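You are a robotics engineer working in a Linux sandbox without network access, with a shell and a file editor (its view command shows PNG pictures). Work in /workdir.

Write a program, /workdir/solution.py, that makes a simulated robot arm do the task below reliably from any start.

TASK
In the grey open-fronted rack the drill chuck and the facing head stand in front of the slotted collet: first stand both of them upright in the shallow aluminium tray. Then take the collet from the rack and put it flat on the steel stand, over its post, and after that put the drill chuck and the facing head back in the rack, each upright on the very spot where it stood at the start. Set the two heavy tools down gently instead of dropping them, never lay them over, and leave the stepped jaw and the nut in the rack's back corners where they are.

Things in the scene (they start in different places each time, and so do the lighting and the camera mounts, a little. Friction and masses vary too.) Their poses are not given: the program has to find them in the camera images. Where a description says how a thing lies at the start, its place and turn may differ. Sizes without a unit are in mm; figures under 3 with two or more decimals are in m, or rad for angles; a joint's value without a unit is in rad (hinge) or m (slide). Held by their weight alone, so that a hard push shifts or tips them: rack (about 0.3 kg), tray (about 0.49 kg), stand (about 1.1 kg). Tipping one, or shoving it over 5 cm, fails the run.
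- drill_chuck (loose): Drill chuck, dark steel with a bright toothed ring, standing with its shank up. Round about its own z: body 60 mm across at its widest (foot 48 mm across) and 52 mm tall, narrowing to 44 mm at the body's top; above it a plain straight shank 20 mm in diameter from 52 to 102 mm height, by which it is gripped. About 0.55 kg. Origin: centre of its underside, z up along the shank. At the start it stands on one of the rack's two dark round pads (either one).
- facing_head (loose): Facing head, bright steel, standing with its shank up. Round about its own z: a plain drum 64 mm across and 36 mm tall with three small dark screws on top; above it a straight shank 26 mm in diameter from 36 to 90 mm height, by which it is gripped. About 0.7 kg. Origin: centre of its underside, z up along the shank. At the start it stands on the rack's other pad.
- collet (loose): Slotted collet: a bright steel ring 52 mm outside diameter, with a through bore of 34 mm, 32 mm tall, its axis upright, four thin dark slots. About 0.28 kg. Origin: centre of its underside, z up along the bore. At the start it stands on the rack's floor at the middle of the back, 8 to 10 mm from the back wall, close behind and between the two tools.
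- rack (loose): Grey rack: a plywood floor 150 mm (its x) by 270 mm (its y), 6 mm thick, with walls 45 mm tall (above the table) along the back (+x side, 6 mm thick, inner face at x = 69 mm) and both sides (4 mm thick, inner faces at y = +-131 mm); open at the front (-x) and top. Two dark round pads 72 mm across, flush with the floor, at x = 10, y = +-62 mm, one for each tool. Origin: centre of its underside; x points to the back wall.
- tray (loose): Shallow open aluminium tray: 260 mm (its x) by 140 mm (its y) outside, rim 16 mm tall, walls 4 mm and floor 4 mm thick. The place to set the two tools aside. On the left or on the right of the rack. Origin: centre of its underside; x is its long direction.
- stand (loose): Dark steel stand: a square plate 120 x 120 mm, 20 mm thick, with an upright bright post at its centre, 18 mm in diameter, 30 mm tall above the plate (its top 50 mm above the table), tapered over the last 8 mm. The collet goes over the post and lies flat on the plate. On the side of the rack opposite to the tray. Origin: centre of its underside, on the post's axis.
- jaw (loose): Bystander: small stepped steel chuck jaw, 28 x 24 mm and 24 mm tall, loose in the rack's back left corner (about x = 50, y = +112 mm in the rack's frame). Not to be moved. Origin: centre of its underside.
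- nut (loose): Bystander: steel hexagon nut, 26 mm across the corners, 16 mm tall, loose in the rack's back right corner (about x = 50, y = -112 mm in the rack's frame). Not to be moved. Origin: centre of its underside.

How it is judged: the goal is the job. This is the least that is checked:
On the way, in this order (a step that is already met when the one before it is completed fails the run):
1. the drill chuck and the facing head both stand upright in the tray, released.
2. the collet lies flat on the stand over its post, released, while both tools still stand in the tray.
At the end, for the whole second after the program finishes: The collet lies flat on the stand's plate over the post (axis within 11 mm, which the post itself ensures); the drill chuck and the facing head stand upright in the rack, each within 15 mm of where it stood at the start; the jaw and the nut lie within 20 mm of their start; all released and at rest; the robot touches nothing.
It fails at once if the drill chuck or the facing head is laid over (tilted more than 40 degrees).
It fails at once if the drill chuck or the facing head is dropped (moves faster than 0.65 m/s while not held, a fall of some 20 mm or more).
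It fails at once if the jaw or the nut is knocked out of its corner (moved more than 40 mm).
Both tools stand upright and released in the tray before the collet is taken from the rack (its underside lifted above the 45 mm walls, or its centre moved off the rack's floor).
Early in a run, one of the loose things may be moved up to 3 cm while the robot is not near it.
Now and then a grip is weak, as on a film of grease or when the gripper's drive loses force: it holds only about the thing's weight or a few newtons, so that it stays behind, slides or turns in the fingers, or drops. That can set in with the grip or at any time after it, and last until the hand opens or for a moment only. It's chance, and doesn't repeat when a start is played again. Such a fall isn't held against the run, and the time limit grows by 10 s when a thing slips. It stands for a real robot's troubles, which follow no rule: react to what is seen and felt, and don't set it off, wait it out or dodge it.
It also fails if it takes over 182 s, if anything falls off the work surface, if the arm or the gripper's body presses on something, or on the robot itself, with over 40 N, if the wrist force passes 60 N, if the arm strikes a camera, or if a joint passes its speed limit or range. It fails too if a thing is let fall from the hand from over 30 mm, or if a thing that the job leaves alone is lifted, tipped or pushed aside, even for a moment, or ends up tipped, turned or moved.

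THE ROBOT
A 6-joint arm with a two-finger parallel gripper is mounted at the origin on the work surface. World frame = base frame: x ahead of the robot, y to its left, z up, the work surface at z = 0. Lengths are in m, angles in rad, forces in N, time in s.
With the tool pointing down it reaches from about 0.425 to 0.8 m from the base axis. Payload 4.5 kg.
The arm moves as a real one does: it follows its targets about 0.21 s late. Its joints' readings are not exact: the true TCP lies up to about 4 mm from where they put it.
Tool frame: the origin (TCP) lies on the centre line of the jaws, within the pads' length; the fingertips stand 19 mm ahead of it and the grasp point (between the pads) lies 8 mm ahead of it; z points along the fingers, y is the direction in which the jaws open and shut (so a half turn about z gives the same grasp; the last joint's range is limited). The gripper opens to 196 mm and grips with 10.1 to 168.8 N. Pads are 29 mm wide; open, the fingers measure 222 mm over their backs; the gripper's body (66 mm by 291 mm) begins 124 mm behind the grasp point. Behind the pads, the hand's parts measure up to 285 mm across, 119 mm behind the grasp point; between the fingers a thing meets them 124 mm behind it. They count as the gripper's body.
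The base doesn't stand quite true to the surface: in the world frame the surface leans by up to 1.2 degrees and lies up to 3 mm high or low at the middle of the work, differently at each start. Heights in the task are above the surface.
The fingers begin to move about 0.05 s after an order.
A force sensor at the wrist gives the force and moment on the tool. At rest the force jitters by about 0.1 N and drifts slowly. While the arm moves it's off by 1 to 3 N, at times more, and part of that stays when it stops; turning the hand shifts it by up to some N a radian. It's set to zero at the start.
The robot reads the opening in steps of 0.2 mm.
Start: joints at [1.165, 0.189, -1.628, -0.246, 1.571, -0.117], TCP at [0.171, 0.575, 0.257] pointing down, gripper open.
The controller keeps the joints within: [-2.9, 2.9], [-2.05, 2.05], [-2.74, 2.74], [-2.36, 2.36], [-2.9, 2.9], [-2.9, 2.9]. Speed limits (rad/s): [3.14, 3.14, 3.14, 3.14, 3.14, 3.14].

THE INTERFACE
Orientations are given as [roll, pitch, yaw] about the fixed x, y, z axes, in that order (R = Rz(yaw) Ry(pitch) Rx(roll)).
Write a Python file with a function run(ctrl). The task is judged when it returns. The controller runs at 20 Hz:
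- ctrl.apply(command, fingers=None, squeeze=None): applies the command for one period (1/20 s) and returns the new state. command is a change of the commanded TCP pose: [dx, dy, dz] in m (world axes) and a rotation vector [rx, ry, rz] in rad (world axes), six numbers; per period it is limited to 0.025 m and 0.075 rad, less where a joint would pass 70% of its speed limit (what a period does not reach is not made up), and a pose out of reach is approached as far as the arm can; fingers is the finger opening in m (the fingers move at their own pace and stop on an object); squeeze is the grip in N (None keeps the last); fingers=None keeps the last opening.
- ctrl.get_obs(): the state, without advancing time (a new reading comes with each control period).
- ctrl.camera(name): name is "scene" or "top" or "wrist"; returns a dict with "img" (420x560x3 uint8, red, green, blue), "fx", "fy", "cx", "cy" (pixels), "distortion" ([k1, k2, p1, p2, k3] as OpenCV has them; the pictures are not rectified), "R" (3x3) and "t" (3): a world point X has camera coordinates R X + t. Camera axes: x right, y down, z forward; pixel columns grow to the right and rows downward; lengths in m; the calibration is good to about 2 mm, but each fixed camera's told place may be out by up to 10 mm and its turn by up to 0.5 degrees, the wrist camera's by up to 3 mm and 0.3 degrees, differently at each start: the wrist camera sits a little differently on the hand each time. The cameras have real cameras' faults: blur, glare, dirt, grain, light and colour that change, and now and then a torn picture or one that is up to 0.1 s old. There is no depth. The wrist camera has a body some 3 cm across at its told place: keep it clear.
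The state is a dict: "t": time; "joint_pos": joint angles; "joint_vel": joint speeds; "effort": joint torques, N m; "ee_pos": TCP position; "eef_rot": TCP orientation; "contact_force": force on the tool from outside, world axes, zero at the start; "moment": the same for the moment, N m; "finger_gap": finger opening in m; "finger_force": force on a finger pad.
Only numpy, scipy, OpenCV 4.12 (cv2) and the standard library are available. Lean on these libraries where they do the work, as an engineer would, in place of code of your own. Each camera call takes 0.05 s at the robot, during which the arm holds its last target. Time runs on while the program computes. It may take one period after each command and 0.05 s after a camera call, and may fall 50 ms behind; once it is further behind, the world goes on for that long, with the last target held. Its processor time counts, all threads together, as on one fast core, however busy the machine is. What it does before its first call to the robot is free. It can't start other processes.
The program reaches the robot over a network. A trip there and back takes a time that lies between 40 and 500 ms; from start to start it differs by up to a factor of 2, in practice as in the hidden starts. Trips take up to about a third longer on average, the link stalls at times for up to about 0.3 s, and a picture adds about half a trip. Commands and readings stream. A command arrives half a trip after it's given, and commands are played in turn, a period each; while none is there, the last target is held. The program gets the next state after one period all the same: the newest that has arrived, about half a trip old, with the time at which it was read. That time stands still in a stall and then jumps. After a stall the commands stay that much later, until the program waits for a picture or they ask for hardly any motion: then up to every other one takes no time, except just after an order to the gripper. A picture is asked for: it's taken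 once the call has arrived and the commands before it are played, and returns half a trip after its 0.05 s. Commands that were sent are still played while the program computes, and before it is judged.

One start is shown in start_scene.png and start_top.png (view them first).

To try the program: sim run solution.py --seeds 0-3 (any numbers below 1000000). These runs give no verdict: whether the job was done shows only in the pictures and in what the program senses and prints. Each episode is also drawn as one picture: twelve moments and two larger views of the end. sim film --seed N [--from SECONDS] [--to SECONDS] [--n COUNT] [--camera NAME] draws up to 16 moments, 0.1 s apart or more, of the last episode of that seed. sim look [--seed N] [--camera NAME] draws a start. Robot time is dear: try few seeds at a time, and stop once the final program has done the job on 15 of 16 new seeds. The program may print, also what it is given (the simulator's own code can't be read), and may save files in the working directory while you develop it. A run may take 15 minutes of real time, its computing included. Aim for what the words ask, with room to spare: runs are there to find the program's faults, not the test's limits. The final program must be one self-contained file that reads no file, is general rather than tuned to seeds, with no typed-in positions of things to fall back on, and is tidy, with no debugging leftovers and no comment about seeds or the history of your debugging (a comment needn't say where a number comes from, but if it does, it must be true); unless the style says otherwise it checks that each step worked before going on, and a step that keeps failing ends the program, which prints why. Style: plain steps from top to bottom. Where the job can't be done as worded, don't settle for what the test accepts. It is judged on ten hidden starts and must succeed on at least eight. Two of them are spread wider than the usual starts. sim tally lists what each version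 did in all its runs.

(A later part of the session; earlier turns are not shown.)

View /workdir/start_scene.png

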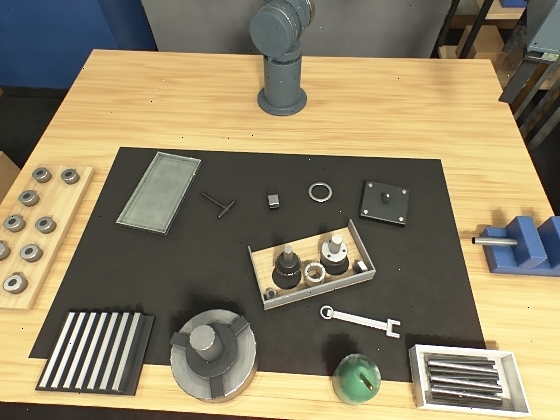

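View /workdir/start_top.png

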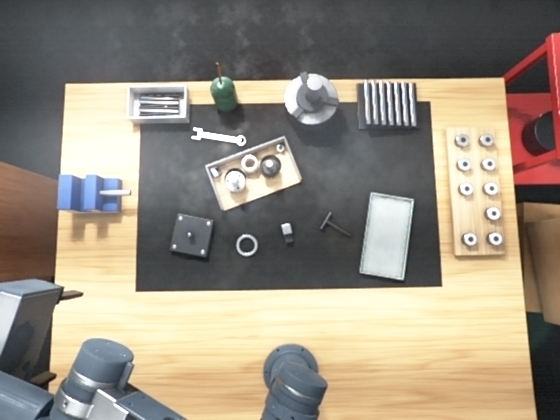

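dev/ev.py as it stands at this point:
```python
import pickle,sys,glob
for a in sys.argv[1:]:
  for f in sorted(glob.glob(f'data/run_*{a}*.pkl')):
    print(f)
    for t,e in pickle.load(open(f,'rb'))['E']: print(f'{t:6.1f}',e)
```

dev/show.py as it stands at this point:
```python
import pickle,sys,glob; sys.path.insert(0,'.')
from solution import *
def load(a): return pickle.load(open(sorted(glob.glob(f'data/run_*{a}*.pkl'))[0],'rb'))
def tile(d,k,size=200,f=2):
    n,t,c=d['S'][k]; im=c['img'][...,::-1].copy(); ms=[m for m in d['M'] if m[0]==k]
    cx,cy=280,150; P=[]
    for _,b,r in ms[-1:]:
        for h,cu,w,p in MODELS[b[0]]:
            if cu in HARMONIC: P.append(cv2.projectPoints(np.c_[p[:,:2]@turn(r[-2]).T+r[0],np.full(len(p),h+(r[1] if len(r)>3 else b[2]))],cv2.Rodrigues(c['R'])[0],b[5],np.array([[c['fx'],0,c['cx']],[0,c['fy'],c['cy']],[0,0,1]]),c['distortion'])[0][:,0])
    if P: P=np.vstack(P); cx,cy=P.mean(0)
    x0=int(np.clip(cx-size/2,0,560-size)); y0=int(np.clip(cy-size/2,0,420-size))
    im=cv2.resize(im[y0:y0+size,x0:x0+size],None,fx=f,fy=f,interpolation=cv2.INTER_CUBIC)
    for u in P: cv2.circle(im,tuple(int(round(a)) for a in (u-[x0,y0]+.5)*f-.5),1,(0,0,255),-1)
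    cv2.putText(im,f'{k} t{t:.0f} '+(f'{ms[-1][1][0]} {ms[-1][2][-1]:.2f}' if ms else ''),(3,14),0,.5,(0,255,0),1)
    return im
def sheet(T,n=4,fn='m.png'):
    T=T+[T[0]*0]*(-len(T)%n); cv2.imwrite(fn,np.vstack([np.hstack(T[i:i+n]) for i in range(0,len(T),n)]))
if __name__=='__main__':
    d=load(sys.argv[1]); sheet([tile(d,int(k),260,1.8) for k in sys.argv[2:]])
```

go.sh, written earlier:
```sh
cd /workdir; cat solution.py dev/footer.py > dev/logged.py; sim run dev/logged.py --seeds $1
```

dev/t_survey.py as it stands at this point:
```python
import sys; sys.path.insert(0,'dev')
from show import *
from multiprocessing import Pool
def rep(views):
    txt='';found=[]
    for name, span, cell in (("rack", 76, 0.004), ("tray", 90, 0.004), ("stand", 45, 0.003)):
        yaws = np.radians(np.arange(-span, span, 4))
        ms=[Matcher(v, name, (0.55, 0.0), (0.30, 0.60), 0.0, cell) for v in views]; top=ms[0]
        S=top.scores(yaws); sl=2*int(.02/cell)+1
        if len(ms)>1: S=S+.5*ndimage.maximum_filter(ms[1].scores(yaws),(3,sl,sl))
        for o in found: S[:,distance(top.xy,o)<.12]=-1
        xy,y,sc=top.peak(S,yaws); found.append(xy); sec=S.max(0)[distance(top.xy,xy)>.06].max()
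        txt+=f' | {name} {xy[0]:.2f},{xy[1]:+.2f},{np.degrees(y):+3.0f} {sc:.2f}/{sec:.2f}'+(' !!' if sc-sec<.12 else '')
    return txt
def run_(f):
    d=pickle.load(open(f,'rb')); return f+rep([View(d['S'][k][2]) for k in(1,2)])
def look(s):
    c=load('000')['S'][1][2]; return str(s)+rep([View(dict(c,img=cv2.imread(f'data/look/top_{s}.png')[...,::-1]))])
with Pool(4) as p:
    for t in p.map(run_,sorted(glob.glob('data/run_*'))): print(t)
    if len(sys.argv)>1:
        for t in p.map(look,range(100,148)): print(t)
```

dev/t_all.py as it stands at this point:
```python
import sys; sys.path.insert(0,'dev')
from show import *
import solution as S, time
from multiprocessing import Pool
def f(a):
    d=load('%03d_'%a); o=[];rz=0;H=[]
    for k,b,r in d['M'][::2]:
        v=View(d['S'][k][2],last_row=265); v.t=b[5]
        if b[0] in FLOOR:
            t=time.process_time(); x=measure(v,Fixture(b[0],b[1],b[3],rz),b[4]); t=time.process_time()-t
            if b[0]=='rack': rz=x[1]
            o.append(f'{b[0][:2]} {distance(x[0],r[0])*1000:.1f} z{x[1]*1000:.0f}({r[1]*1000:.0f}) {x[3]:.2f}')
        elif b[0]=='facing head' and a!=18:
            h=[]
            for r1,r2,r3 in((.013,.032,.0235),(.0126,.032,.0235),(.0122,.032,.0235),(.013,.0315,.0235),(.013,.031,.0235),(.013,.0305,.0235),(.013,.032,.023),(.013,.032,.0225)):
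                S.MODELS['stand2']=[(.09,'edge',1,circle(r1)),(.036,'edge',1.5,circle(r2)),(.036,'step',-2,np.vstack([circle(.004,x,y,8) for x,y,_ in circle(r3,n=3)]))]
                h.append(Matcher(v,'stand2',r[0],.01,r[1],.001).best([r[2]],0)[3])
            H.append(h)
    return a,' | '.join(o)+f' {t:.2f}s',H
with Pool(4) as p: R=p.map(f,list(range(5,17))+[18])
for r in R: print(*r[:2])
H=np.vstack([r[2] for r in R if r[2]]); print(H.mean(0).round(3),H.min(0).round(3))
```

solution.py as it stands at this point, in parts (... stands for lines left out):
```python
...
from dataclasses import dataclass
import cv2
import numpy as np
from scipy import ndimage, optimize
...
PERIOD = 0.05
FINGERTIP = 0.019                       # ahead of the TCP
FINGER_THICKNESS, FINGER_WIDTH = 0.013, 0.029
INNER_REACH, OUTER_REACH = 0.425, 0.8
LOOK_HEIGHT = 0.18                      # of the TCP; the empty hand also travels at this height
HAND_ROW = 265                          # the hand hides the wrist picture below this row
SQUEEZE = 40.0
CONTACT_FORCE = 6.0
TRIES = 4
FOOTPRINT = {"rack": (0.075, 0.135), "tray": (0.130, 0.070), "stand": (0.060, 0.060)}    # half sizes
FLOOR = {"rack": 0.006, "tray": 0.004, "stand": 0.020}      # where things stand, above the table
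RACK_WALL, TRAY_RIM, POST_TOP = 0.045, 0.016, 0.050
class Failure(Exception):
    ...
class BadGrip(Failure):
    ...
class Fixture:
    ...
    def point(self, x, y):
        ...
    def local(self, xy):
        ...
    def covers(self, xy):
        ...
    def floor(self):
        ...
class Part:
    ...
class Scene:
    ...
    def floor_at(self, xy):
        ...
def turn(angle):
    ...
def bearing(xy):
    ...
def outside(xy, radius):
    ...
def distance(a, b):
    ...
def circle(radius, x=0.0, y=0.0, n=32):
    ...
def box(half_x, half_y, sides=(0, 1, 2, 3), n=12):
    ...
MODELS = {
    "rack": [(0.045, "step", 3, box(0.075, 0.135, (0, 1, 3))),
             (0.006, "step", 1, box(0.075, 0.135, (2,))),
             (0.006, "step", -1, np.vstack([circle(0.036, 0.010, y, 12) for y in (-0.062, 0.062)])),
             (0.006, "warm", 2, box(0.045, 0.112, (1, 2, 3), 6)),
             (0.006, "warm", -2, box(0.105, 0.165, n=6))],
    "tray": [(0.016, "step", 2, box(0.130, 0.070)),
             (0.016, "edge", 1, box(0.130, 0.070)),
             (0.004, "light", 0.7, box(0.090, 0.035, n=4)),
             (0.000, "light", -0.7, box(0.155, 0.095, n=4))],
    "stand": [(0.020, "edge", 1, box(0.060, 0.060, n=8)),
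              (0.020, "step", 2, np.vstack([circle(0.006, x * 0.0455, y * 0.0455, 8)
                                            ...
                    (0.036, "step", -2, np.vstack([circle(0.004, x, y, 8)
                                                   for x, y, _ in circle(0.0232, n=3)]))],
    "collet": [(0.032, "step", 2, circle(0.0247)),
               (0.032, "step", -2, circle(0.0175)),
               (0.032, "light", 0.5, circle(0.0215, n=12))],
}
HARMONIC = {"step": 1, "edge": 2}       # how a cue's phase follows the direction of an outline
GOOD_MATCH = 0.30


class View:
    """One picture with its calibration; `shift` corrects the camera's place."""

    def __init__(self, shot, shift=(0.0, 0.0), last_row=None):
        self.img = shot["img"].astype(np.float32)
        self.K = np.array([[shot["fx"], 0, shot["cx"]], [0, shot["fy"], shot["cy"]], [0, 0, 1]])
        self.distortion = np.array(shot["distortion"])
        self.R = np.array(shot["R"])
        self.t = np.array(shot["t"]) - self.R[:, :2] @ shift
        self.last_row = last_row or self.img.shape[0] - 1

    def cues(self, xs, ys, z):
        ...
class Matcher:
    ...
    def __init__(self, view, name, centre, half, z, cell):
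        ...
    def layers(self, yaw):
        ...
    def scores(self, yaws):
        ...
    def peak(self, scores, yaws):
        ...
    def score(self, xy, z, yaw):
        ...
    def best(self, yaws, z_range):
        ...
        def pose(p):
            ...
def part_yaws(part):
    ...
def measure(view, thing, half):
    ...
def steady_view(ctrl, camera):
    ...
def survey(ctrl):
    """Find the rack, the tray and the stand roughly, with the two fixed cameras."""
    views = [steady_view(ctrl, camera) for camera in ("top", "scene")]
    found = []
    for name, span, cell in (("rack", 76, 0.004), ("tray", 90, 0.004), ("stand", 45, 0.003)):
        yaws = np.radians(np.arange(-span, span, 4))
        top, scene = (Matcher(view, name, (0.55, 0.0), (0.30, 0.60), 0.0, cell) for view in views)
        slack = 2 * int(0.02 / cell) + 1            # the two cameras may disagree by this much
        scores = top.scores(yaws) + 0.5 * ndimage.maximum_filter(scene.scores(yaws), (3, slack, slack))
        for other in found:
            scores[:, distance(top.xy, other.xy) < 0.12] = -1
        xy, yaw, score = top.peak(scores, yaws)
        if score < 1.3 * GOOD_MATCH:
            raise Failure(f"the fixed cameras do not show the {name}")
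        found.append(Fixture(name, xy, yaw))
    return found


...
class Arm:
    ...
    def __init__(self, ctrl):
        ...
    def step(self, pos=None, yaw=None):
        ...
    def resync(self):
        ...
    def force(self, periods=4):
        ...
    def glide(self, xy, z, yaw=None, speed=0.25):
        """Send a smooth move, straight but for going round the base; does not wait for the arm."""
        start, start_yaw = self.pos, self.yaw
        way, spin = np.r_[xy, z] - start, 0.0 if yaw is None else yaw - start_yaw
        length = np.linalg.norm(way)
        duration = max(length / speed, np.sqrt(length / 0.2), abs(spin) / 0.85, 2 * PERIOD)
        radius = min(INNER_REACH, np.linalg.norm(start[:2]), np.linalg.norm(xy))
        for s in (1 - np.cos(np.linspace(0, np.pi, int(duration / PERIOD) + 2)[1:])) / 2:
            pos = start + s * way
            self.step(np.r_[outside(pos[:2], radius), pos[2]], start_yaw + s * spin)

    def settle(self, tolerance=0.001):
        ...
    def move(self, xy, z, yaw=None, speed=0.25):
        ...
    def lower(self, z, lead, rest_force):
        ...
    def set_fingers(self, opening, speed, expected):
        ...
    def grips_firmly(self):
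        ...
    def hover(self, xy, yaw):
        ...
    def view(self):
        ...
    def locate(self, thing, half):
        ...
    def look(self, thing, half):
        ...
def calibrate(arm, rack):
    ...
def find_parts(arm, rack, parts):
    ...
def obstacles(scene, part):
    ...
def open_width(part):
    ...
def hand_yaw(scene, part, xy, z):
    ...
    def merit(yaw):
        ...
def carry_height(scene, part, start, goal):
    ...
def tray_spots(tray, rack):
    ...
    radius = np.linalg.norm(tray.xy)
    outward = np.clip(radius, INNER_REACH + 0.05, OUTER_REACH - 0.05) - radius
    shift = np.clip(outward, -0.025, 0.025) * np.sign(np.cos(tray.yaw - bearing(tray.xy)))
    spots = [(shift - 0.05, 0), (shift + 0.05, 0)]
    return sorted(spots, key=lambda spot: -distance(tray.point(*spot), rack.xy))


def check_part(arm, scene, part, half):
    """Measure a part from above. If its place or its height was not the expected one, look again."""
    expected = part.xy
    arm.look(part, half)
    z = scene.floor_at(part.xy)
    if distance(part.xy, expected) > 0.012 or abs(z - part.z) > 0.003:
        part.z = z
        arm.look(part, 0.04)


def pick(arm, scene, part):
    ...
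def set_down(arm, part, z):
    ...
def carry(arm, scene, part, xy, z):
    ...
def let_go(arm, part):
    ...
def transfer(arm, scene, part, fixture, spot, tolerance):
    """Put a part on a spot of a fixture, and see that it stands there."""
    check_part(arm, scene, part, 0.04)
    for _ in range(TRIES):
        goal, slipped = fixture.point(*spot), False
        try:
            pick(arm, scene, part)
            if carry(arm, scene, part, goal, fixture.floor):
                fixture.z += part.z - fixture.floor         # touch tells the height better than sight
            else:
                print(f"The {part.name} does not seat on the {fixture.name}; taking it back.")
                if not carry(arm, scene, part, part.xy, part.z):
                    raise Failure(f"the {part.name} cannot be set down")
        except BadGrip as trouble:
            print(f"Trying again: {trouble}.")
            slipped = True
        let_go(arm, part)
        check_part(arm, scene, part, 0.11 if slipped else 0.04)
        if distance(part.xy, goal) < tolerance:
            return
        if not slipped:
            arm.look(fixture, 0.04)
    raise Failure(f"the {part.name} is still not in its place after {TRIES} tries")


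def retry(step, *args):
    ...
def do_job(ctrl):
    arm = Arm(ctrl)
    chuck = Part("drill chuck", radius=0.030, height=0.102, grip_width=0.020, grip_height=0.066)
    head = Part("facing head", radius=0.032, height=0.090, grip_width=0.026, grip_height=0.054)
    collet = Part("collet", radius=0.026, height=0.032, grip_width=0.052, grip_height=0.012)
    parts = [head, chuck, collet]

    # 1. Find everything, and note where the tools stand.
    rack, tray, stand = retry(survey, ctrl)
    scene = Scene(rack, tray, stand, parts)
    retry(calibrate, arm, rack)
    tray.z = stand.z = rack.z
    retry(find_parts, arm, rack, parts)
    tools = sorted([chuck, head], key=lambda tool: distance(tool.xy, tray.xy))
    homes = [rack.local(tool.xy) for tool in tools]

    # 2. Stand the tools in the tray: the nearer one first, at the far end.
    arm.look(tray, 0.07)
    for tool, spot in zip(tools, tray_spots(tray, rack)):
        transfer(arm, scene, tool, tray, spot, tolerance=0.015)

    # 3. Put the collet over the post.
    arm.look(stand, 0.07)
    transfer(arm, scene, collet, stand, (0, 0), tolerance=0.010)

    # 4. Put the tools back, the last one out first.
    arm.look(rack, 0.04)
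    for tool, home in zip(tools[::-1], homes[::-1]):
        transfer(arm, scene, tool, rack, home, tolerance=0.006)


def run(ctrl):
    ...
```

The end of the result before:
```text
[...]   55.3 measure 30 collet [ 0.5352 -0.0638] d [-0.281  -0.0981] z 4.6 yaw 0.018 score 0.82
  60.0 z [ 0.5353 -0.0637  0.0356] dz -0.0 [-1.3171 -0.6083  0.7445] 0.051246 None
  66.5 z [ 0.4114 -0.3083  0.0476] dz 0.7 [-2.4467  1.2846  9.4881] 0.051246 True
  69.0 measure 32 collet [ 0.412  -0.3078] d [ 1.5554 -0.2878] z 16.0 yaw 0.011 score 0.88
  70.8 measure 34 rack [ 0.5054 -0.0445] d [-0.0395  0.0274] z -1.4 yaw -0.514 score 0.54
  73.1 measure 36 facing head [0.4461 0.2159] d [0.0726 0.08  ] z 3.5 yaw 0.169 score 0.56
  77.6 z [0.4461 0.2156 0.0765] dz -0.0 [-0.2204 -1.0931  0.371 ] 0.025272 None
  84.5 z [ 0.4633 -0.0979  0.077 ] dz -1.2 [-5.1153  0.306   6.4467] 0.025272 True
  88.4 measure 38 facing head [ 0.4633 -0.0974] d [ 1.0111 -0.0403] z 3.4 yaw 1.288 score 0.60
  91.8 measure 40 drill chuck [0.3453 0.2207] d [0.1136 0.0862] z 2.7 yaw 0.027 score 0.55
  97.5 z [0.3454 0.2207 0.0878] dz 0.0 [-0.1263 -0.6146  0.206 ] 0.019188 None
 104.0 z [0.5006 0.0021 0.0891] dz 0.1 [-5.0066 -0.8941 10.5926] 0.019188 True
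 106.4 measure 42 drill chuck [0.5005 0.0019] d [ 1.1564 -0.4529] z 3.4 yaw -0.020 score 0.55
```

```bash
cd /workdir; python3 - <<'E'
s=open('solution.py').read()
a='''        duration = max(length / speed, np.sqrt(length / 0.2), abs(spin) / 0.85, 2 * PERIOD)
'''
assert a in s
s=s.replace(a,'''        twist = max(abs(spin), 0.75 * abs(spin - bearing(xy) + bearing(start)))     # hand, last joint
        duration = max(length / speed, np.sqrt(length / 0.2), twist / 0.85, 2 * PERIOD)
''')
open('solution.py','w').write(s)
E
md5sum solution.py; sim run solution.py --seeds 500-503 | grep -v drawn
```

```text
2f490ef0d57dcc4a85825f70f79cac78  solution.py
seed 500: ran (106.53 s, 3.94 s of it while the program computed)
  peaks (forces smoothed over 0.04 s; joint_speed as a share of its limit): {'wrist_N': 10.36, 'joint_speed': 0.46}
  printed:
    Done.
seed 501: ran (112.05 s, 4.09 s of it while the program computed)
  peaks (forces smoothed over 0.04 s; joint_speed as a share of its limit): {'wrist_N': 10.41, 'joint_speed': 0.47}
  printed:
    Done.
seed 502: ran (105.15 s, 3.98 s of it while the program computed)
  peaks (forces smoothed over 0.04 s; joint_speed as a share of its limit): {'wrist_N': 10.93, 'joint_speed': 0.47}
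  printed:
    Done.
seed 503: ran (122.67 s, 4.03 s of it while the program computed)
  peaks (forces smoothed over 0.04 s; joint_speed as a share of its limit): {'wrist_N': 13.85, 'joint_speed': 0.55}
  printed:
    Trying again: the collet slipped out of the fingers.
    Done.
4 run
```

```bash
cd /workdir; sim run solution.py --seeds 504-511 | grep -v drawn; ls pics | grep _503
```

```text
seed 504: ran (117.1 s, 4.33 s of it while the program computed)
  peaks (forces smoothed over 0.04 s; joint_speed as a share of its limit): {'wrist_N': 11.15, 'joint_speed': 0.47}
  printed:
    Done.
seed 505: ran (109.12 s, 4.0 s of it while the program computed)
  peaks (forces smoothed over 0.04 s; joint_speed as a share of its limit): {'wrist_N': 10.2, 'joint_speed': 0.45}
  printed:
    Done.
seed 506: ran (16.26 s, 3.13 s of it while the program computed)
  peaks (forces smoothed over 0.04 s; joint_speed as a share of its limit): {'wrist_N': 1.39, 'joint_speed': 0.47}
  printed:
    Trying again: the facing head is not in the rack.
    Trying again: the facing head is not in the rack.
    Stopped: the facing head is not in the rack.
seed 507: ran (116.24 s, 4.12 s of it while the program computed)
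  peaks (forces smoothed over 0.04 s; joint_speed as a share of its limit): {'wrist_N': 10.47, 'joint_speed': 0.46}
  printed:
    Done.
seed 508: ran (102.66 s, 3.88 s of it while the program computed)
  peaks (forces smoothed over 0.04 s; joint_speed as a share of its limit): {'wrist_N': 9.05, 'joint_speed': 0.45}
  printed:
    Done.
seed 509: ran (105.96 s, 4.12 s of it while the program computed)
  peaks (forces smoothed over 0.04 s; joint_speed as a share of its limit): {'wrist_N': 9.45, 'joint_speed': 0.46}
  printed:
    Done.
seed 510: ran (108.7 s, 3.87 s of it while the program computed)
  peaks (forces smoothed over 0.04 s; joint_speed as a share of its limit): {'wrist_N': 11.25, 'joint_speed': 0.45}
  printed:
    Done.
seed 511: ran (106.5 s, 3.94 s of it while the program computed)
  peaks (forces smoothed over 0.04 s; joint_speed as a share of its limit): {'wrist_N': 10.36, 'joint_speed': 0.46}
  printed:
    Done.
8 run
film_40_503.png
```

```bash
cd /workdir; bash dev/go.sh 506 >/dev/null; python3 dev/ev.py 021 | cut -c1-135; python3 - <<'E'
import sys; sys.path.insert(0,'dev')
from show import *
d=load('021_'); ks=[m[0] for m in d['M']]
sheet([tile(d,k,280,2.3) for k in (ks[0],ks[2],ks[4])],3)
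E
```

View /workdir/m.png

View /workdir/pics/film_40_503.png

```text
data/run_021_1cd3.pkl
   0.0 > survey 
   0.0 [('rack', array([ 0.534, -0.096]), -0.35), ('tray', array([ 0.47 , -0.416]), -0.1), ('stand', array([0.46 , 0.348]), 0.05)]
   0.0 > calibrate  rack
   5.8 measure 7 rack [ 0.5384 -0.0923] d [4.45   3.7389] z 2.5 yaw -0.336 score 0.39
   5.8 measure 8 rack [ 0.5385 -0.0923] d [4.4537 3.7082] z 2.5 yaw -0.336 score 0.39
   9.6 measure 9 rack [ 0.5353 -0.0919] d [-3.1061  0.3707] z 2.2 yaw -0.336 score 0.40
   9.6 measure 10 rack [ 0.5355 -0.0919] d [-2.9711  0.3827] z 2.0 yaw -0.335 score 0.39
  12.1 measure 11 rack [ 0.5365 -0.0927] d [ 1.1207 -0.7516] z 2.2 yaw -0.338 score 0.44
  12.1 measure 12 rack [ 0.5365 -0.0926] d [ 1.1359 -0.6938] z 2.6 yaw -0.338 score 0.43
  12.9 camera_error [-0.0168  1.6498]
  12.9 > find_parts  rack 
  12.9 Trying again: the facing head is not in the rack.
  12.9 > find_parts  rack 
  12.9 Trying again: the facing head is not in the rack.
  12.9 > find_parts  rack 
  12.9 Stopped: the facing head is not in the rack.
```

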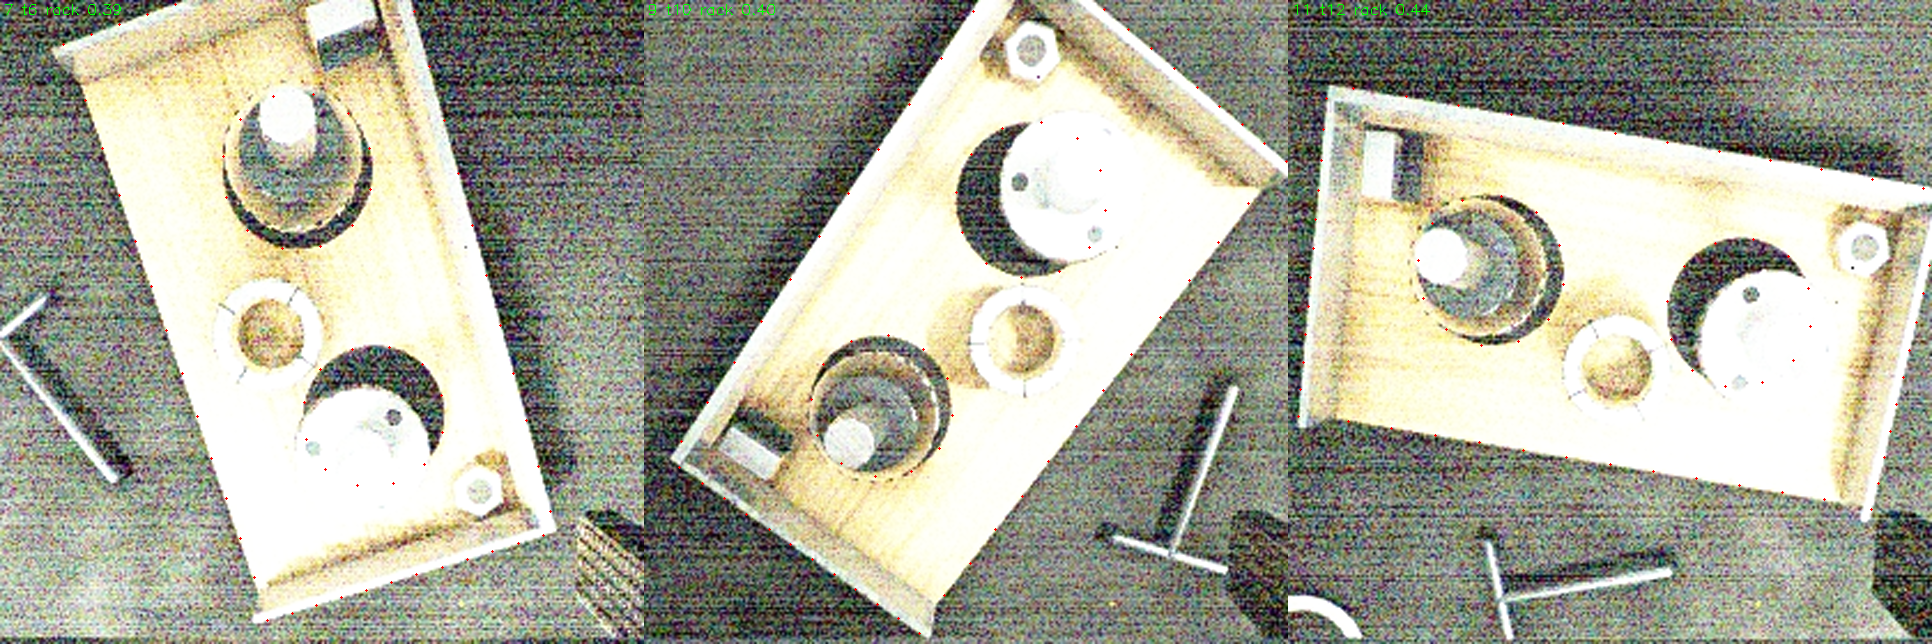

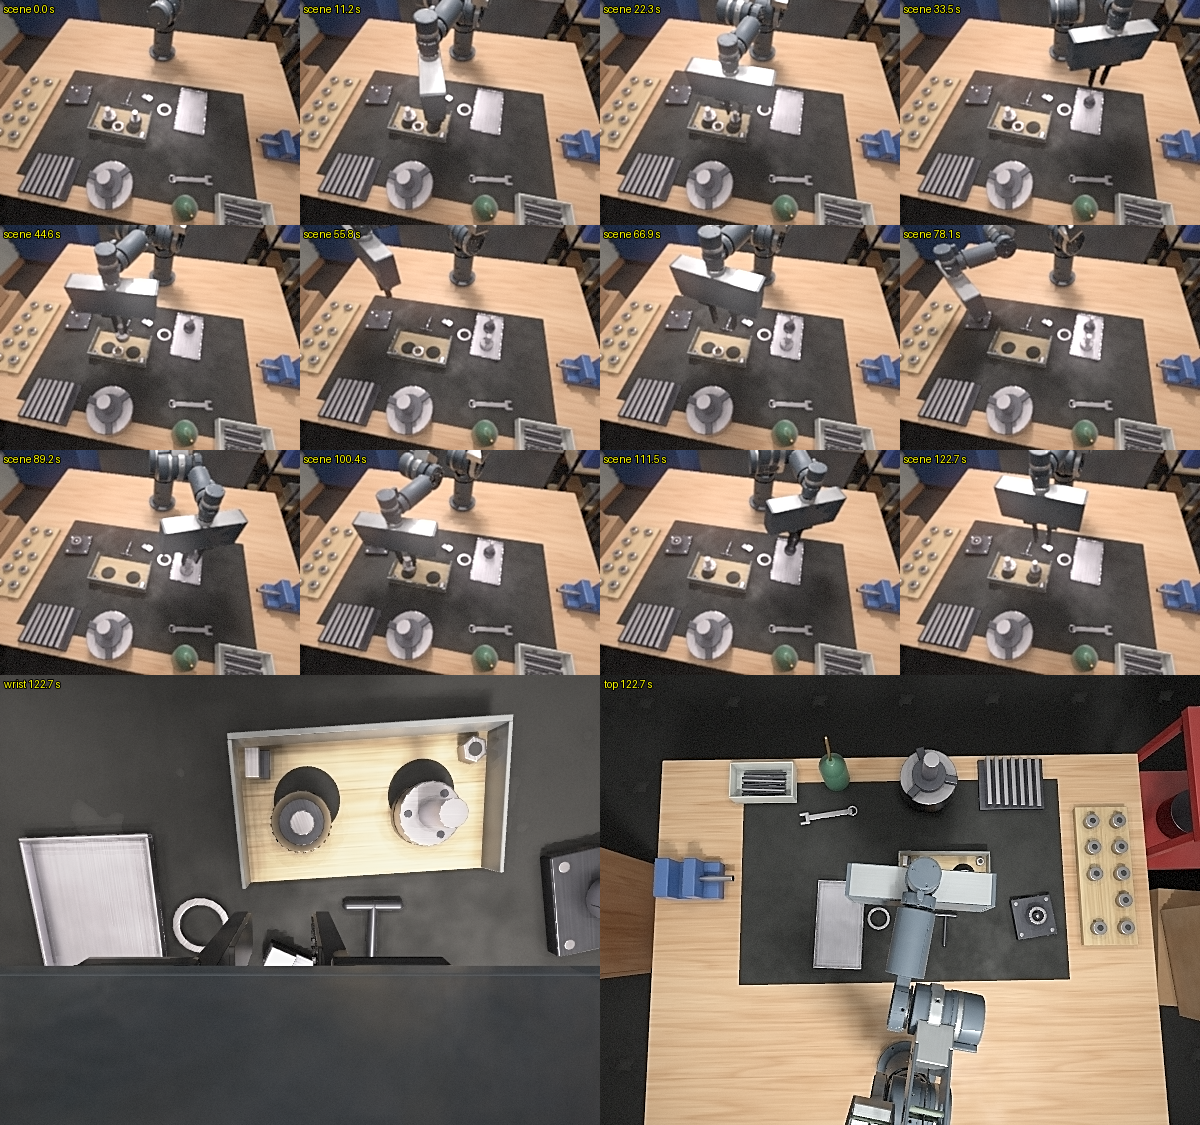

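```bash
cd /workdir; python3 - <<'E'
import sys; sys.path.insert(0,'dev')
from show import *
d=load('021_'); W=[c for n,t,c in d['S'][13:22]]
print([round(c['img'].mean(),1) for n,t,c in d['S'] if n=='wrist'], [round(c['img'].mean()) for n,t,c in load('020_')['S'] if n=='wrist'])
rk=np.array([.5365,-.0927])
for n in(1,2,3,5,9):
  for nm,fn in(('mean',np.mean),('med',np.median)):
    v=View(dict(W[0],img=fn([c['img'] for c in W[:n]],axis=0)),last_row=265); o=f'{n} {nm}'
    for name in('facing head','drill chuck','collet'):
        y=part_yaws(Part(name,0,0,0,0)); m=Matcher(v,name,rk,.13,.008,.0012); S=m.scores(y); xy,_,s=m.peak(S,y)
        o+=f' | {xy.round(3)} {s:.2f}/{S.max(0)[distance(m.xy,xy)>.012].max():.2f}'
    print(o)
a=np.mean([c['img'] for c in W],0)[...,::-1]
g=(np.clip(255-a,0,255)/255)**.5
cv2.imwrite('m.png',np.hstack([cv2.resize(a.astype(np.uint8),None,fx=1.7,fy=1.7),cv2.resize((255-255*g).astype(np.uint8)[70:210,260:440],(918,714),interpolation=cv2.INTER_CUBIC)]))
E
```

View /workdir/m.png

```text
[np.float64(129.1), np.float64(135.0), np.float64(134.5), np.float64(131.7), np.float64(132.3), np.float64(132.6), np.float64(131.4), np.float64(133.2), np.float64(131.3), np.float64(132.6), np.float64(132.1), np.float64(132.2), np.float64(132.3), np.float64(133.5), np.float64(132.1), np.float64(131.8)] [124, 139, 139, 150, 150, 143, 144, 144, 144, 144, 153, 154, 144, 144, 150, 150, 137, 137, 131, 131, 160, 160, 138, 138, 158, 157, 140, 140, 130, 129, 140, 140, 150, 150, 141, 141]
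1 mean | [ 0.566 -0.036] 0.32/0.25 | [ 0.566 -0.035] 0.46/0.27 | [ 0.51 -0.09] 0.53/0.25
1 med | [ 0.566 -0.036] 0.32/0.25 | [ 0.566 -0.035] 0.46/0.27 | [ 0.51 -0.09] 0.53/0.25
2 mean | [ 0.566 -0.036] 0.33/0.28 | [ 0.566 -0.035] 0.50/0.28 | [ 0.51 -0.09] 0.57/0.26
2 med | [ 0.566 -0.036] 0.33/0.28 | [ 0.566 -0.035] 0.50/0.28 | [ 0.51 -0.09] 0.57/0.26
3 mean | [ 0.566 -0.036] 0.34/0.29 | [ 0.566 -0.035] 0.53/0.29 | [ 0.51 -0.09] 0.59/0.26
3 med | [ 0.566 -0.036] 0.32/0.28 | [ 0.566 -0.035] 0.51/0.28 | [ 0.51 -0.09] 0.57/0.26
5 mean | [ 0.566 -0.036] 0.33/0.30 | [ 0.566 -0.035] 0.55/0.30 | [ 0.51 -0.09] 0.62/0.26
5 med | [ 0.566 -0.036] 0.32/0.29 | [ 0.566 -0.035] 0.54/0.29 | [ 0.51 -0.09] 0.60/0.26
9 mean | [ 0.568 -0.036] 0.34/0.31 | [ 0.566 -0.035] 0.57/0.31 | [ 0.51 -0.09] 0.64/0.26
9 med | [ 0.568 -0.036] 0.33/0.30 | [ 0.566 -0.035] 0.56/0.30 | [ 0.51 -0.09] 0.62/0.26
```

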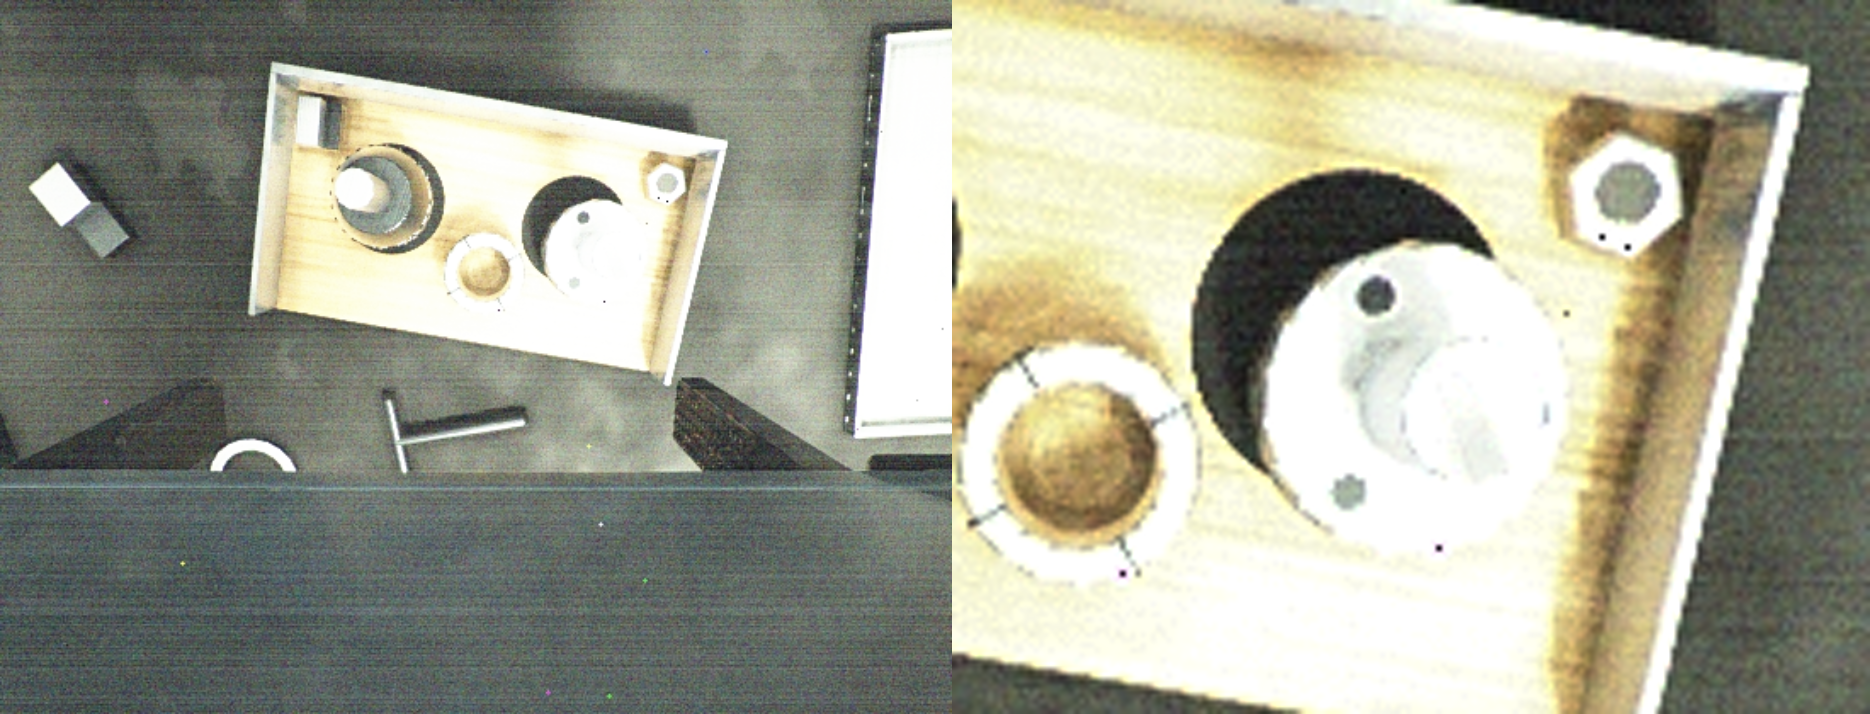

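```bash
cd /workdir; cat > dev/t_tone.py <<'E'
import sys; sys.path.insert(0,'dev')
from show import *
from multiprocessing import Pool
TONES={'lin':lambda a:a,'half':lambda a:.5*a+.5*255*(1-np.sqrt(1-a/255)),'sqrt':lambda a:255*(1-np.sqrt(1-a/255)),'sqrt2':lambda a:2*255*(1-np.sqrt(1-a/255)),
 'log':lambda a:-100*np.log(1-a/270),'log2':lambda a:-100*np.log(1-a/260)}
def mk(cs,t,tone):
    v=View(dict(cs[0],img=tone(np.mean([c['img'] for c in cs],0))),last_row=265)
    if t is not None: v.t=t
    return v
def ev(v,name,xy,z,half=.06):
    y=part_yaws(Part(name,0,0,0,0)); m=Matcher(v,name,xy+.0003,half,z,.001); S=m.scores(y).max(0); far=distance(m.xy,xy)>.008
    return S[~far].max(),S[far].max()
def f(a):
    d=load('%03d_'%a); R=[]
    for k,b,r in d['M'][::2]:
        if b[0] in FLOOR or (a==18 and r[0][1]<-.3): continue
        R.append((b[0],[ev(mk([d['S'][k][2],d['S'][k+1][2]],b[5],T),b[0],r[0],r[1]) for T in TONES.values()]))
    return R
if __name__=='__main__':
  with Pool(4) as p: R=sum(p.map(f,list(range(5,17))+[18,20]),[])
  print(list(TONES))
  for n in('facing head','drill chuck','collet'):
    A=np.array([r for m,r in R if m==n]); print(n,'true min',A[...,0].min(0).round(2),'mean',A[...,0].mean(0).round(2),'margin min',(A[...,0]-A[...,1]).min(0).round(2),'false max',A[...,1].max(0).round(2))
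  d=load('021_'); W=[c for n,t,c in d['S'][13:22]]
  for n in(1,2,3,4):
    print(n,[np.round(ev(mk(W[:n],None,T),'facing head',np.array([.503,-.157]),.008),2).tolist() for T in TONES.values()])
  v=mk(W,None,TONES['log']); print(measure(v,Part('facing head',0,0,0,0,np.array([.505,-.157]),.008),.04))
E
python3 dev/t_tone.py
```

```text
['lin', 'half', 'sqrt', 'sqrt2', 'log', 'log2']
facing head true min [0.47 0.47 0.47 0.47 0.46 0.45] mean [0.55 0.54 0.54 0.54 0.53 0.52] margin min [0.19 0.18 0.18 0.18 0.18 0.17] false max [0.33 0.33 0.32 0.33 0.32 0.32]
drill chuck true min [0.48 0.46 0.44 0.44 0.42 0.4 ] mean [0.57 0.56 0.54 0.54 0.53 0.51] margin min [0.24 0.2  0.16 0.16 0.12 0.09] false max [0.34 0.33 0.34 0.34 0.35 0.36]
collet true min [0.55 0.54 0.52 0.52 0.51 0.48] mean [0.8  0.8  0.79 0.79 0.79 0.77] margin min [0.35 0.35 0.34 0.34 0.34 0.33] false max [0.27 0.27 0.26 0.26 0.26 0.25]
1 [[0.20999999344348907, 0.25], [0.25, 0.30000001192092896], [0.2800000011920929, 0.3400000035762787], [0.2800000011920929, 0.3400000035762787], [0.2800000011920929, 0.3400000035762787], [0.30000001192092896, 0.3700000047683716]]
2 [[0.2199999988079071, 0.2800000011920929], [0.27000001072883606, 0.33000001311302185], [0.30000001192092896, 0.3700000047683716], [0.30000001192092896, 0.3700000047683716], [0.28999999165534973, 0.36000001430511475], [0.3100000023841858, 0.4000000059604645]]
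3 [[0.23000000417232513, 0.28999999165534973], [0.27000001072883606, 0.3499999940395355], [0.30000001192092896, 0.38999998569488525], [0.30000001192092896, 0.38999998569488525], [0.28999999165534973, 0.3799999952316284], [0.3100000023841858, 0.4099999964237213]]
4 [[0.23000000417232513, 0.28999999165534973], [0.2800000011920929, 0.3499999940395355], [0.30000001192092896, 0.38999998569488525], [0.30000001192092896, 0.38999998569488525], [0.28999999165534973, 0.3799999952316284], [0.3100000023841858, 0.4099999964237213]]
(array([ 0.51137923, -0.16082118]), np.float64(0.008), np.float64(0.24815054000264208), np.float64(0.3887875974178314))
```

```bash
cd /workdir; sed -i "s/\[View(d\['S'\]\[k\]\[2\]) for k in(1,2)\]/[View([c for n,t,c in d['S'] if n==m][0]) for m in('top','scene')]/" dev/t_survey.py
cat > dev/marg.py <<'E'
import sys,re,numpy as np
A=np.array([[float(x) for p in re.findall(r'(\d\.\d\d)/(\d\.\d\d)',l) for x in p] for l in sys.stdin])
for nm,B in(('runs',A[:-48]),('top only',A[-48:])): print(nm,'min score',B[:,::2].min(0),'min margin',(B[:,::2]-B[:,1::2]).min(0).round(2),'mean',(B[:,::2]-B[:,1::2]).mean(0).round(2))
E
python3 dev/t_survey.py 1 | python3 dev/marg.py
python3 - <<'E'
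s=open('solution.py').read()
def rep(a,b):
    global s
    assert s.count(a)==1,a
    s=s.replace(a,b)
rep('''        self.img = shot["img"].astype(np.float32)
''','''        level = shot["img"].astype(np.float32) / 255
        self.img = 255 * (0.3 * level + 0.7 * (1 - np.sqrt(1 - level)))     # stretches the highlights
''')
rep("GOOD_MATCH = 0.30","GOOD_MATCH = 0.25")
rep("score < 1.3 * GOOD_MATCH","score < 1.5 * GOOD_MATCH")
rep("    parts = [head, chuck, collet]\n","    parts = [chuck, collet, head]       # searched for in this order, the most distinct first\n")
rep('''    homes = [rack.local(tool.xy) for tool in tools]
''','')
rep('''    for tool, spot in zip(tools, tray_spots(tray, rack)):
        transfer(arm, scene, tool, tray, spot, tolerance=0.015)
''','''    homes = []
    for tool, spot in zip(tools, tray_spots(tray, rack)):
        check_part(arm, scene, tool)
        homes.append(rack.local(tool.xy))
        transfer(arm, scene, tool, tray, spot, tolerance=0.015)
''')
rep("# 1. Find everything, and note where the tools stand.","# 1. Find everything.")
rep("# 2. Stand the tools in the tray: the nearer one first, at the far end.","# 2. Note where each tool stands and put it in the tray: the nearer one first, at the far end.")
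rep('''    transfer(arm, scene, collet,''','''    check_part(arm, scene, collet)
    transfer(arm, scene, collet,''')
rep('''        transfer(arm, scene, tool, rack, home''','''        check_part(arm, scene, tool)
        transfer(arm, scene, tool, rack, home''')
rep('''    check_part(arm, scene, part, 0.04)
    for _ in range(TRIES)''','''    for _ in range(TRIES)''')
rep("def check_part(arm, scene, part, half):","def check_part(arm, scene, part, half=0.04):")
open('solution.py','w').write(s)
E
python3 dev/t_survey.py 1 | python3 dev/marg.py
sed -i "s/list(range(5,17))+\[18\]/list(range(5,17))+[18,20,21]/; s/elif b\[0\]=='facing head' and a!=18/elif 0/; /^H=np.vstack/d" dev/t_all.py; python3 dev/t_all.py
python3 - <<'E'
import sys; sys.path.insert(0,'dev')
from show import *
import solution as S
for a in list(range(5,17))+[18,20,21]:
    d=load('%03d_'%a); k,b,r=d['M'][5]; W=iter(range(k+1,k+4))
    class A:
        def view(s):
            v=View(d['S'][next(W)][2],last_row=265); v.t=b[5]; return v
    P=[Part(n,0,0,0,0) for n in('drill chuck','collet','facing head')]
    find_parts(A(),Fixture('rack',r[0],r[2],r[1]),P)
    F={}
    for k,b,r in d['M']: F.setdefault(b[0],r[0])
    print(a,[round(distance(p.xy,F[p.name])*1000,1) if p.name in F else p.xy for p in P])
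E
```

```text
runs min score [0.66 0.82 0.96] min margin [0.31 0.22 0.42] mean [0.44 0.46 0.52]
top only min score [0.39 0.58 0.59] min margin [0.13 0.09 0.2 ] mean [0.27 0.29 0.35]
runs min score [0.75 0.82 0.92] min margin [0.37 0.21 0.38] mean [0.45 0.47 0.5 ]
top only min score [0.41 0.57 0.57] min margin [0.13 0.1  0.18] mean [0.28 0.32 0.33]
5 ra 0.0 z0(1) 0.59 | ra 0.2 z-0(-1) 0.54 | ra 0.0 z-0(-0) 0.63 | tr 0.0 z3(3) 0.78 | st 0.6 z-0(-5) 0.66 | ra 0.0 z-0(-0) 0.67 0.34s
6 ra 0.0 z-4(-4) 0.58 | ra 0.2 z-4(-4) 0.61 | ra 0.0 z-4(-4) 0.66 | tr 0.2 z-12(-11) 0.72 | st 0.2 z-7(-8) 0.70 | ra 0.1 z-4(-4) 0.70 0.33s
7 ra 0.1 z-4(-4) 0.58 | ra 0.0 z-4(-4) 0.62 | ra 0.1 z-4(-4) 0.65 | tr 0.1 z-1(-1) 0.73 | st 0.4 z-14(-19) 0.71 | ra 0.2 z-4(-4) 0.70 0.35s
8 ra 0.2 z-8(-7) 0.55 | ra 0.1 z-7(-7) 0.61 | ra 0.0 z-7(-7) 0.62 | tr 0.1 z-12(-12) 0.77 | st 0.2 z-1(-6) 0.68 | ra 0.1 z-7(-7) 0.68 0.34s
9 ra 0.0 z-2(-2) 0.58 | ra 0.0 z-2(-2) 0.52 | ra 0.0 z-2(-2) 0.66 | tr 9.8 z-5(-7) 0.75 | st 0.1 z-6(-7) 0.69 | ra 0.0 z-2(-2) 0.69 0.31s
10 ra 0.2 z-8(-8) 0.59 | ra 0.1 z-8(-8) 0.63 | ra 0.1 z-8(-8) 0.66 | tr 0.6 z-8(-9) 0.83 | st 0.2 z-8(-9) 0.66 | ra 0.1 z-8(-9) 0.70 0.33s
11 ra 0.1 z-4(-4) 0.62 | ra 0.2 z-4(-5) 0.60 | ra 0.1 z-4(-4) 0.67 | tr 0.1 z-10(-10) 0.76 | st 0.2 z-3(-3) 0.73 | ra 0.1 z-4(-4) 0.70 0.29s
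12 ra 0.1 z-8(-8) 0.55 | ra 0.6 z-7(-8) 0.60 | ra 0.2 z-7(-7) 0.64 | tr 0.0 z-4(-4) 0.79 | st 0.2 z-12(-15) 0.69 | ra 0.1 z-7(-9) 0.70 0.31s
13 ra 0.0 z-1(-1) 0.54 | ra 0.1 z-2(-2) 0.60 | ra 0.5 z-1(-1) 0.64 | tr 0.1 z-1(-1) 0.73 | st 0.2 z-1(-2) 0.78 | ra 0.1 z-1(-1) 0.69 0.32s
14 ra 0.2 z-3(-3) 0.57 | ra 0.2 z-3(-3) 0.61 | ra 0.0 z-3(-3) 0.65 | tr 0.1 z-2(-2) 0.81 | st 0.3 z-7(-7) 0.76 | ra 0.1 z-3(-3) 0.71 0.32s
15 ra 0.0 z-6(-6) 0.59 | ra 0.1 z-7(-7) 0.56 | ra 0.2 z-7(-6) 0.64 | tr 0.2 z-10(-9) 0.79 | st 0.3 z-10(-11) 0.71 | ra 0.1 z-6(-6) 0.64 0.28s
16 ra 0.0 z-2(-2) 0.61 | ra 0.1 z-2(-3) 0.59 | ra 0.1 z-2(-2) 0.66 | tr 0.0 z-3(-3) 0.78 | st 0.2 z-5(-6) 0.74 | ra 0.2 z-2(-2) 0.71 0.32s
18 ra 0.1 z-7(-8) 0.55 | ra 0.5 z-7(-7) 0.58 | ra 0.2 z-7(-8) 0.62 | tr 6.3 z-18(-1) 0.71 | st 0.0 z1(1) 0.71 | ra 0.1 z-8(-7) 0.69 0.34s
20 ra 0.0 z-2(-2) 0.47 | ra 0.0 z-2(-2) 0.57 | ra 0.2 z-2(-1) 0.58 | tr 0.1 z-2(-1) 0.79 | st 0.0 z-5(-5) 0.70 | ra 0.0 z-2(-1) 0.64 0.29s
21 ra 0.0 z3(2) 0.43 | ra 0.1 z3(2) 0.45 | ra 0.1 z1(2) 0.49 0.29s
5 [np.float64(1.7), np.float64(2.4), np.float64(2.1)]
6 [np.float64(1.5), np.float64(1.1), np.float64(0.5)]
7 [np.float64(2.8), np.float64(2.9), np.float64(2.9)]
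8 [np.float64(3.8), np.float64(3.3), np.float64(3.3)]
9 [np.float64(0.7), np.float64(1.4), np.float64(0.7)]
10 [np.float64(3.1), np.float64(3.2), np.float64(1.8)]
11 [np.float64(1.6), np.float64(1.6), np.float64(2.3)]
12 [np.float64(3.0), np.float64(2.6), np.float64(1.4)]
13 [np.float64(2.6), np.float64(2.9), np.float64(1.9)]
14 [np.float64(1.1), np.float64(1.5), np.float64(2.1)]
15 [np.float64(0.7), np.float64(1.2), np.float64(0.6)]
16 [np.float64(1.6), np.float64(2.0), np.float64(1.4)]
18 [np.float64(1.2), np.float64(2.2), np.float64(1.5)]
20 [np.float64(2.8), np.float64(2.6), np.float64(2.2)]
21 [array([ 0.56654923, -0.03499355]), array([ 0.51014923, -0.09019355]), array([ 0.51134923, -0.15979355])]
```

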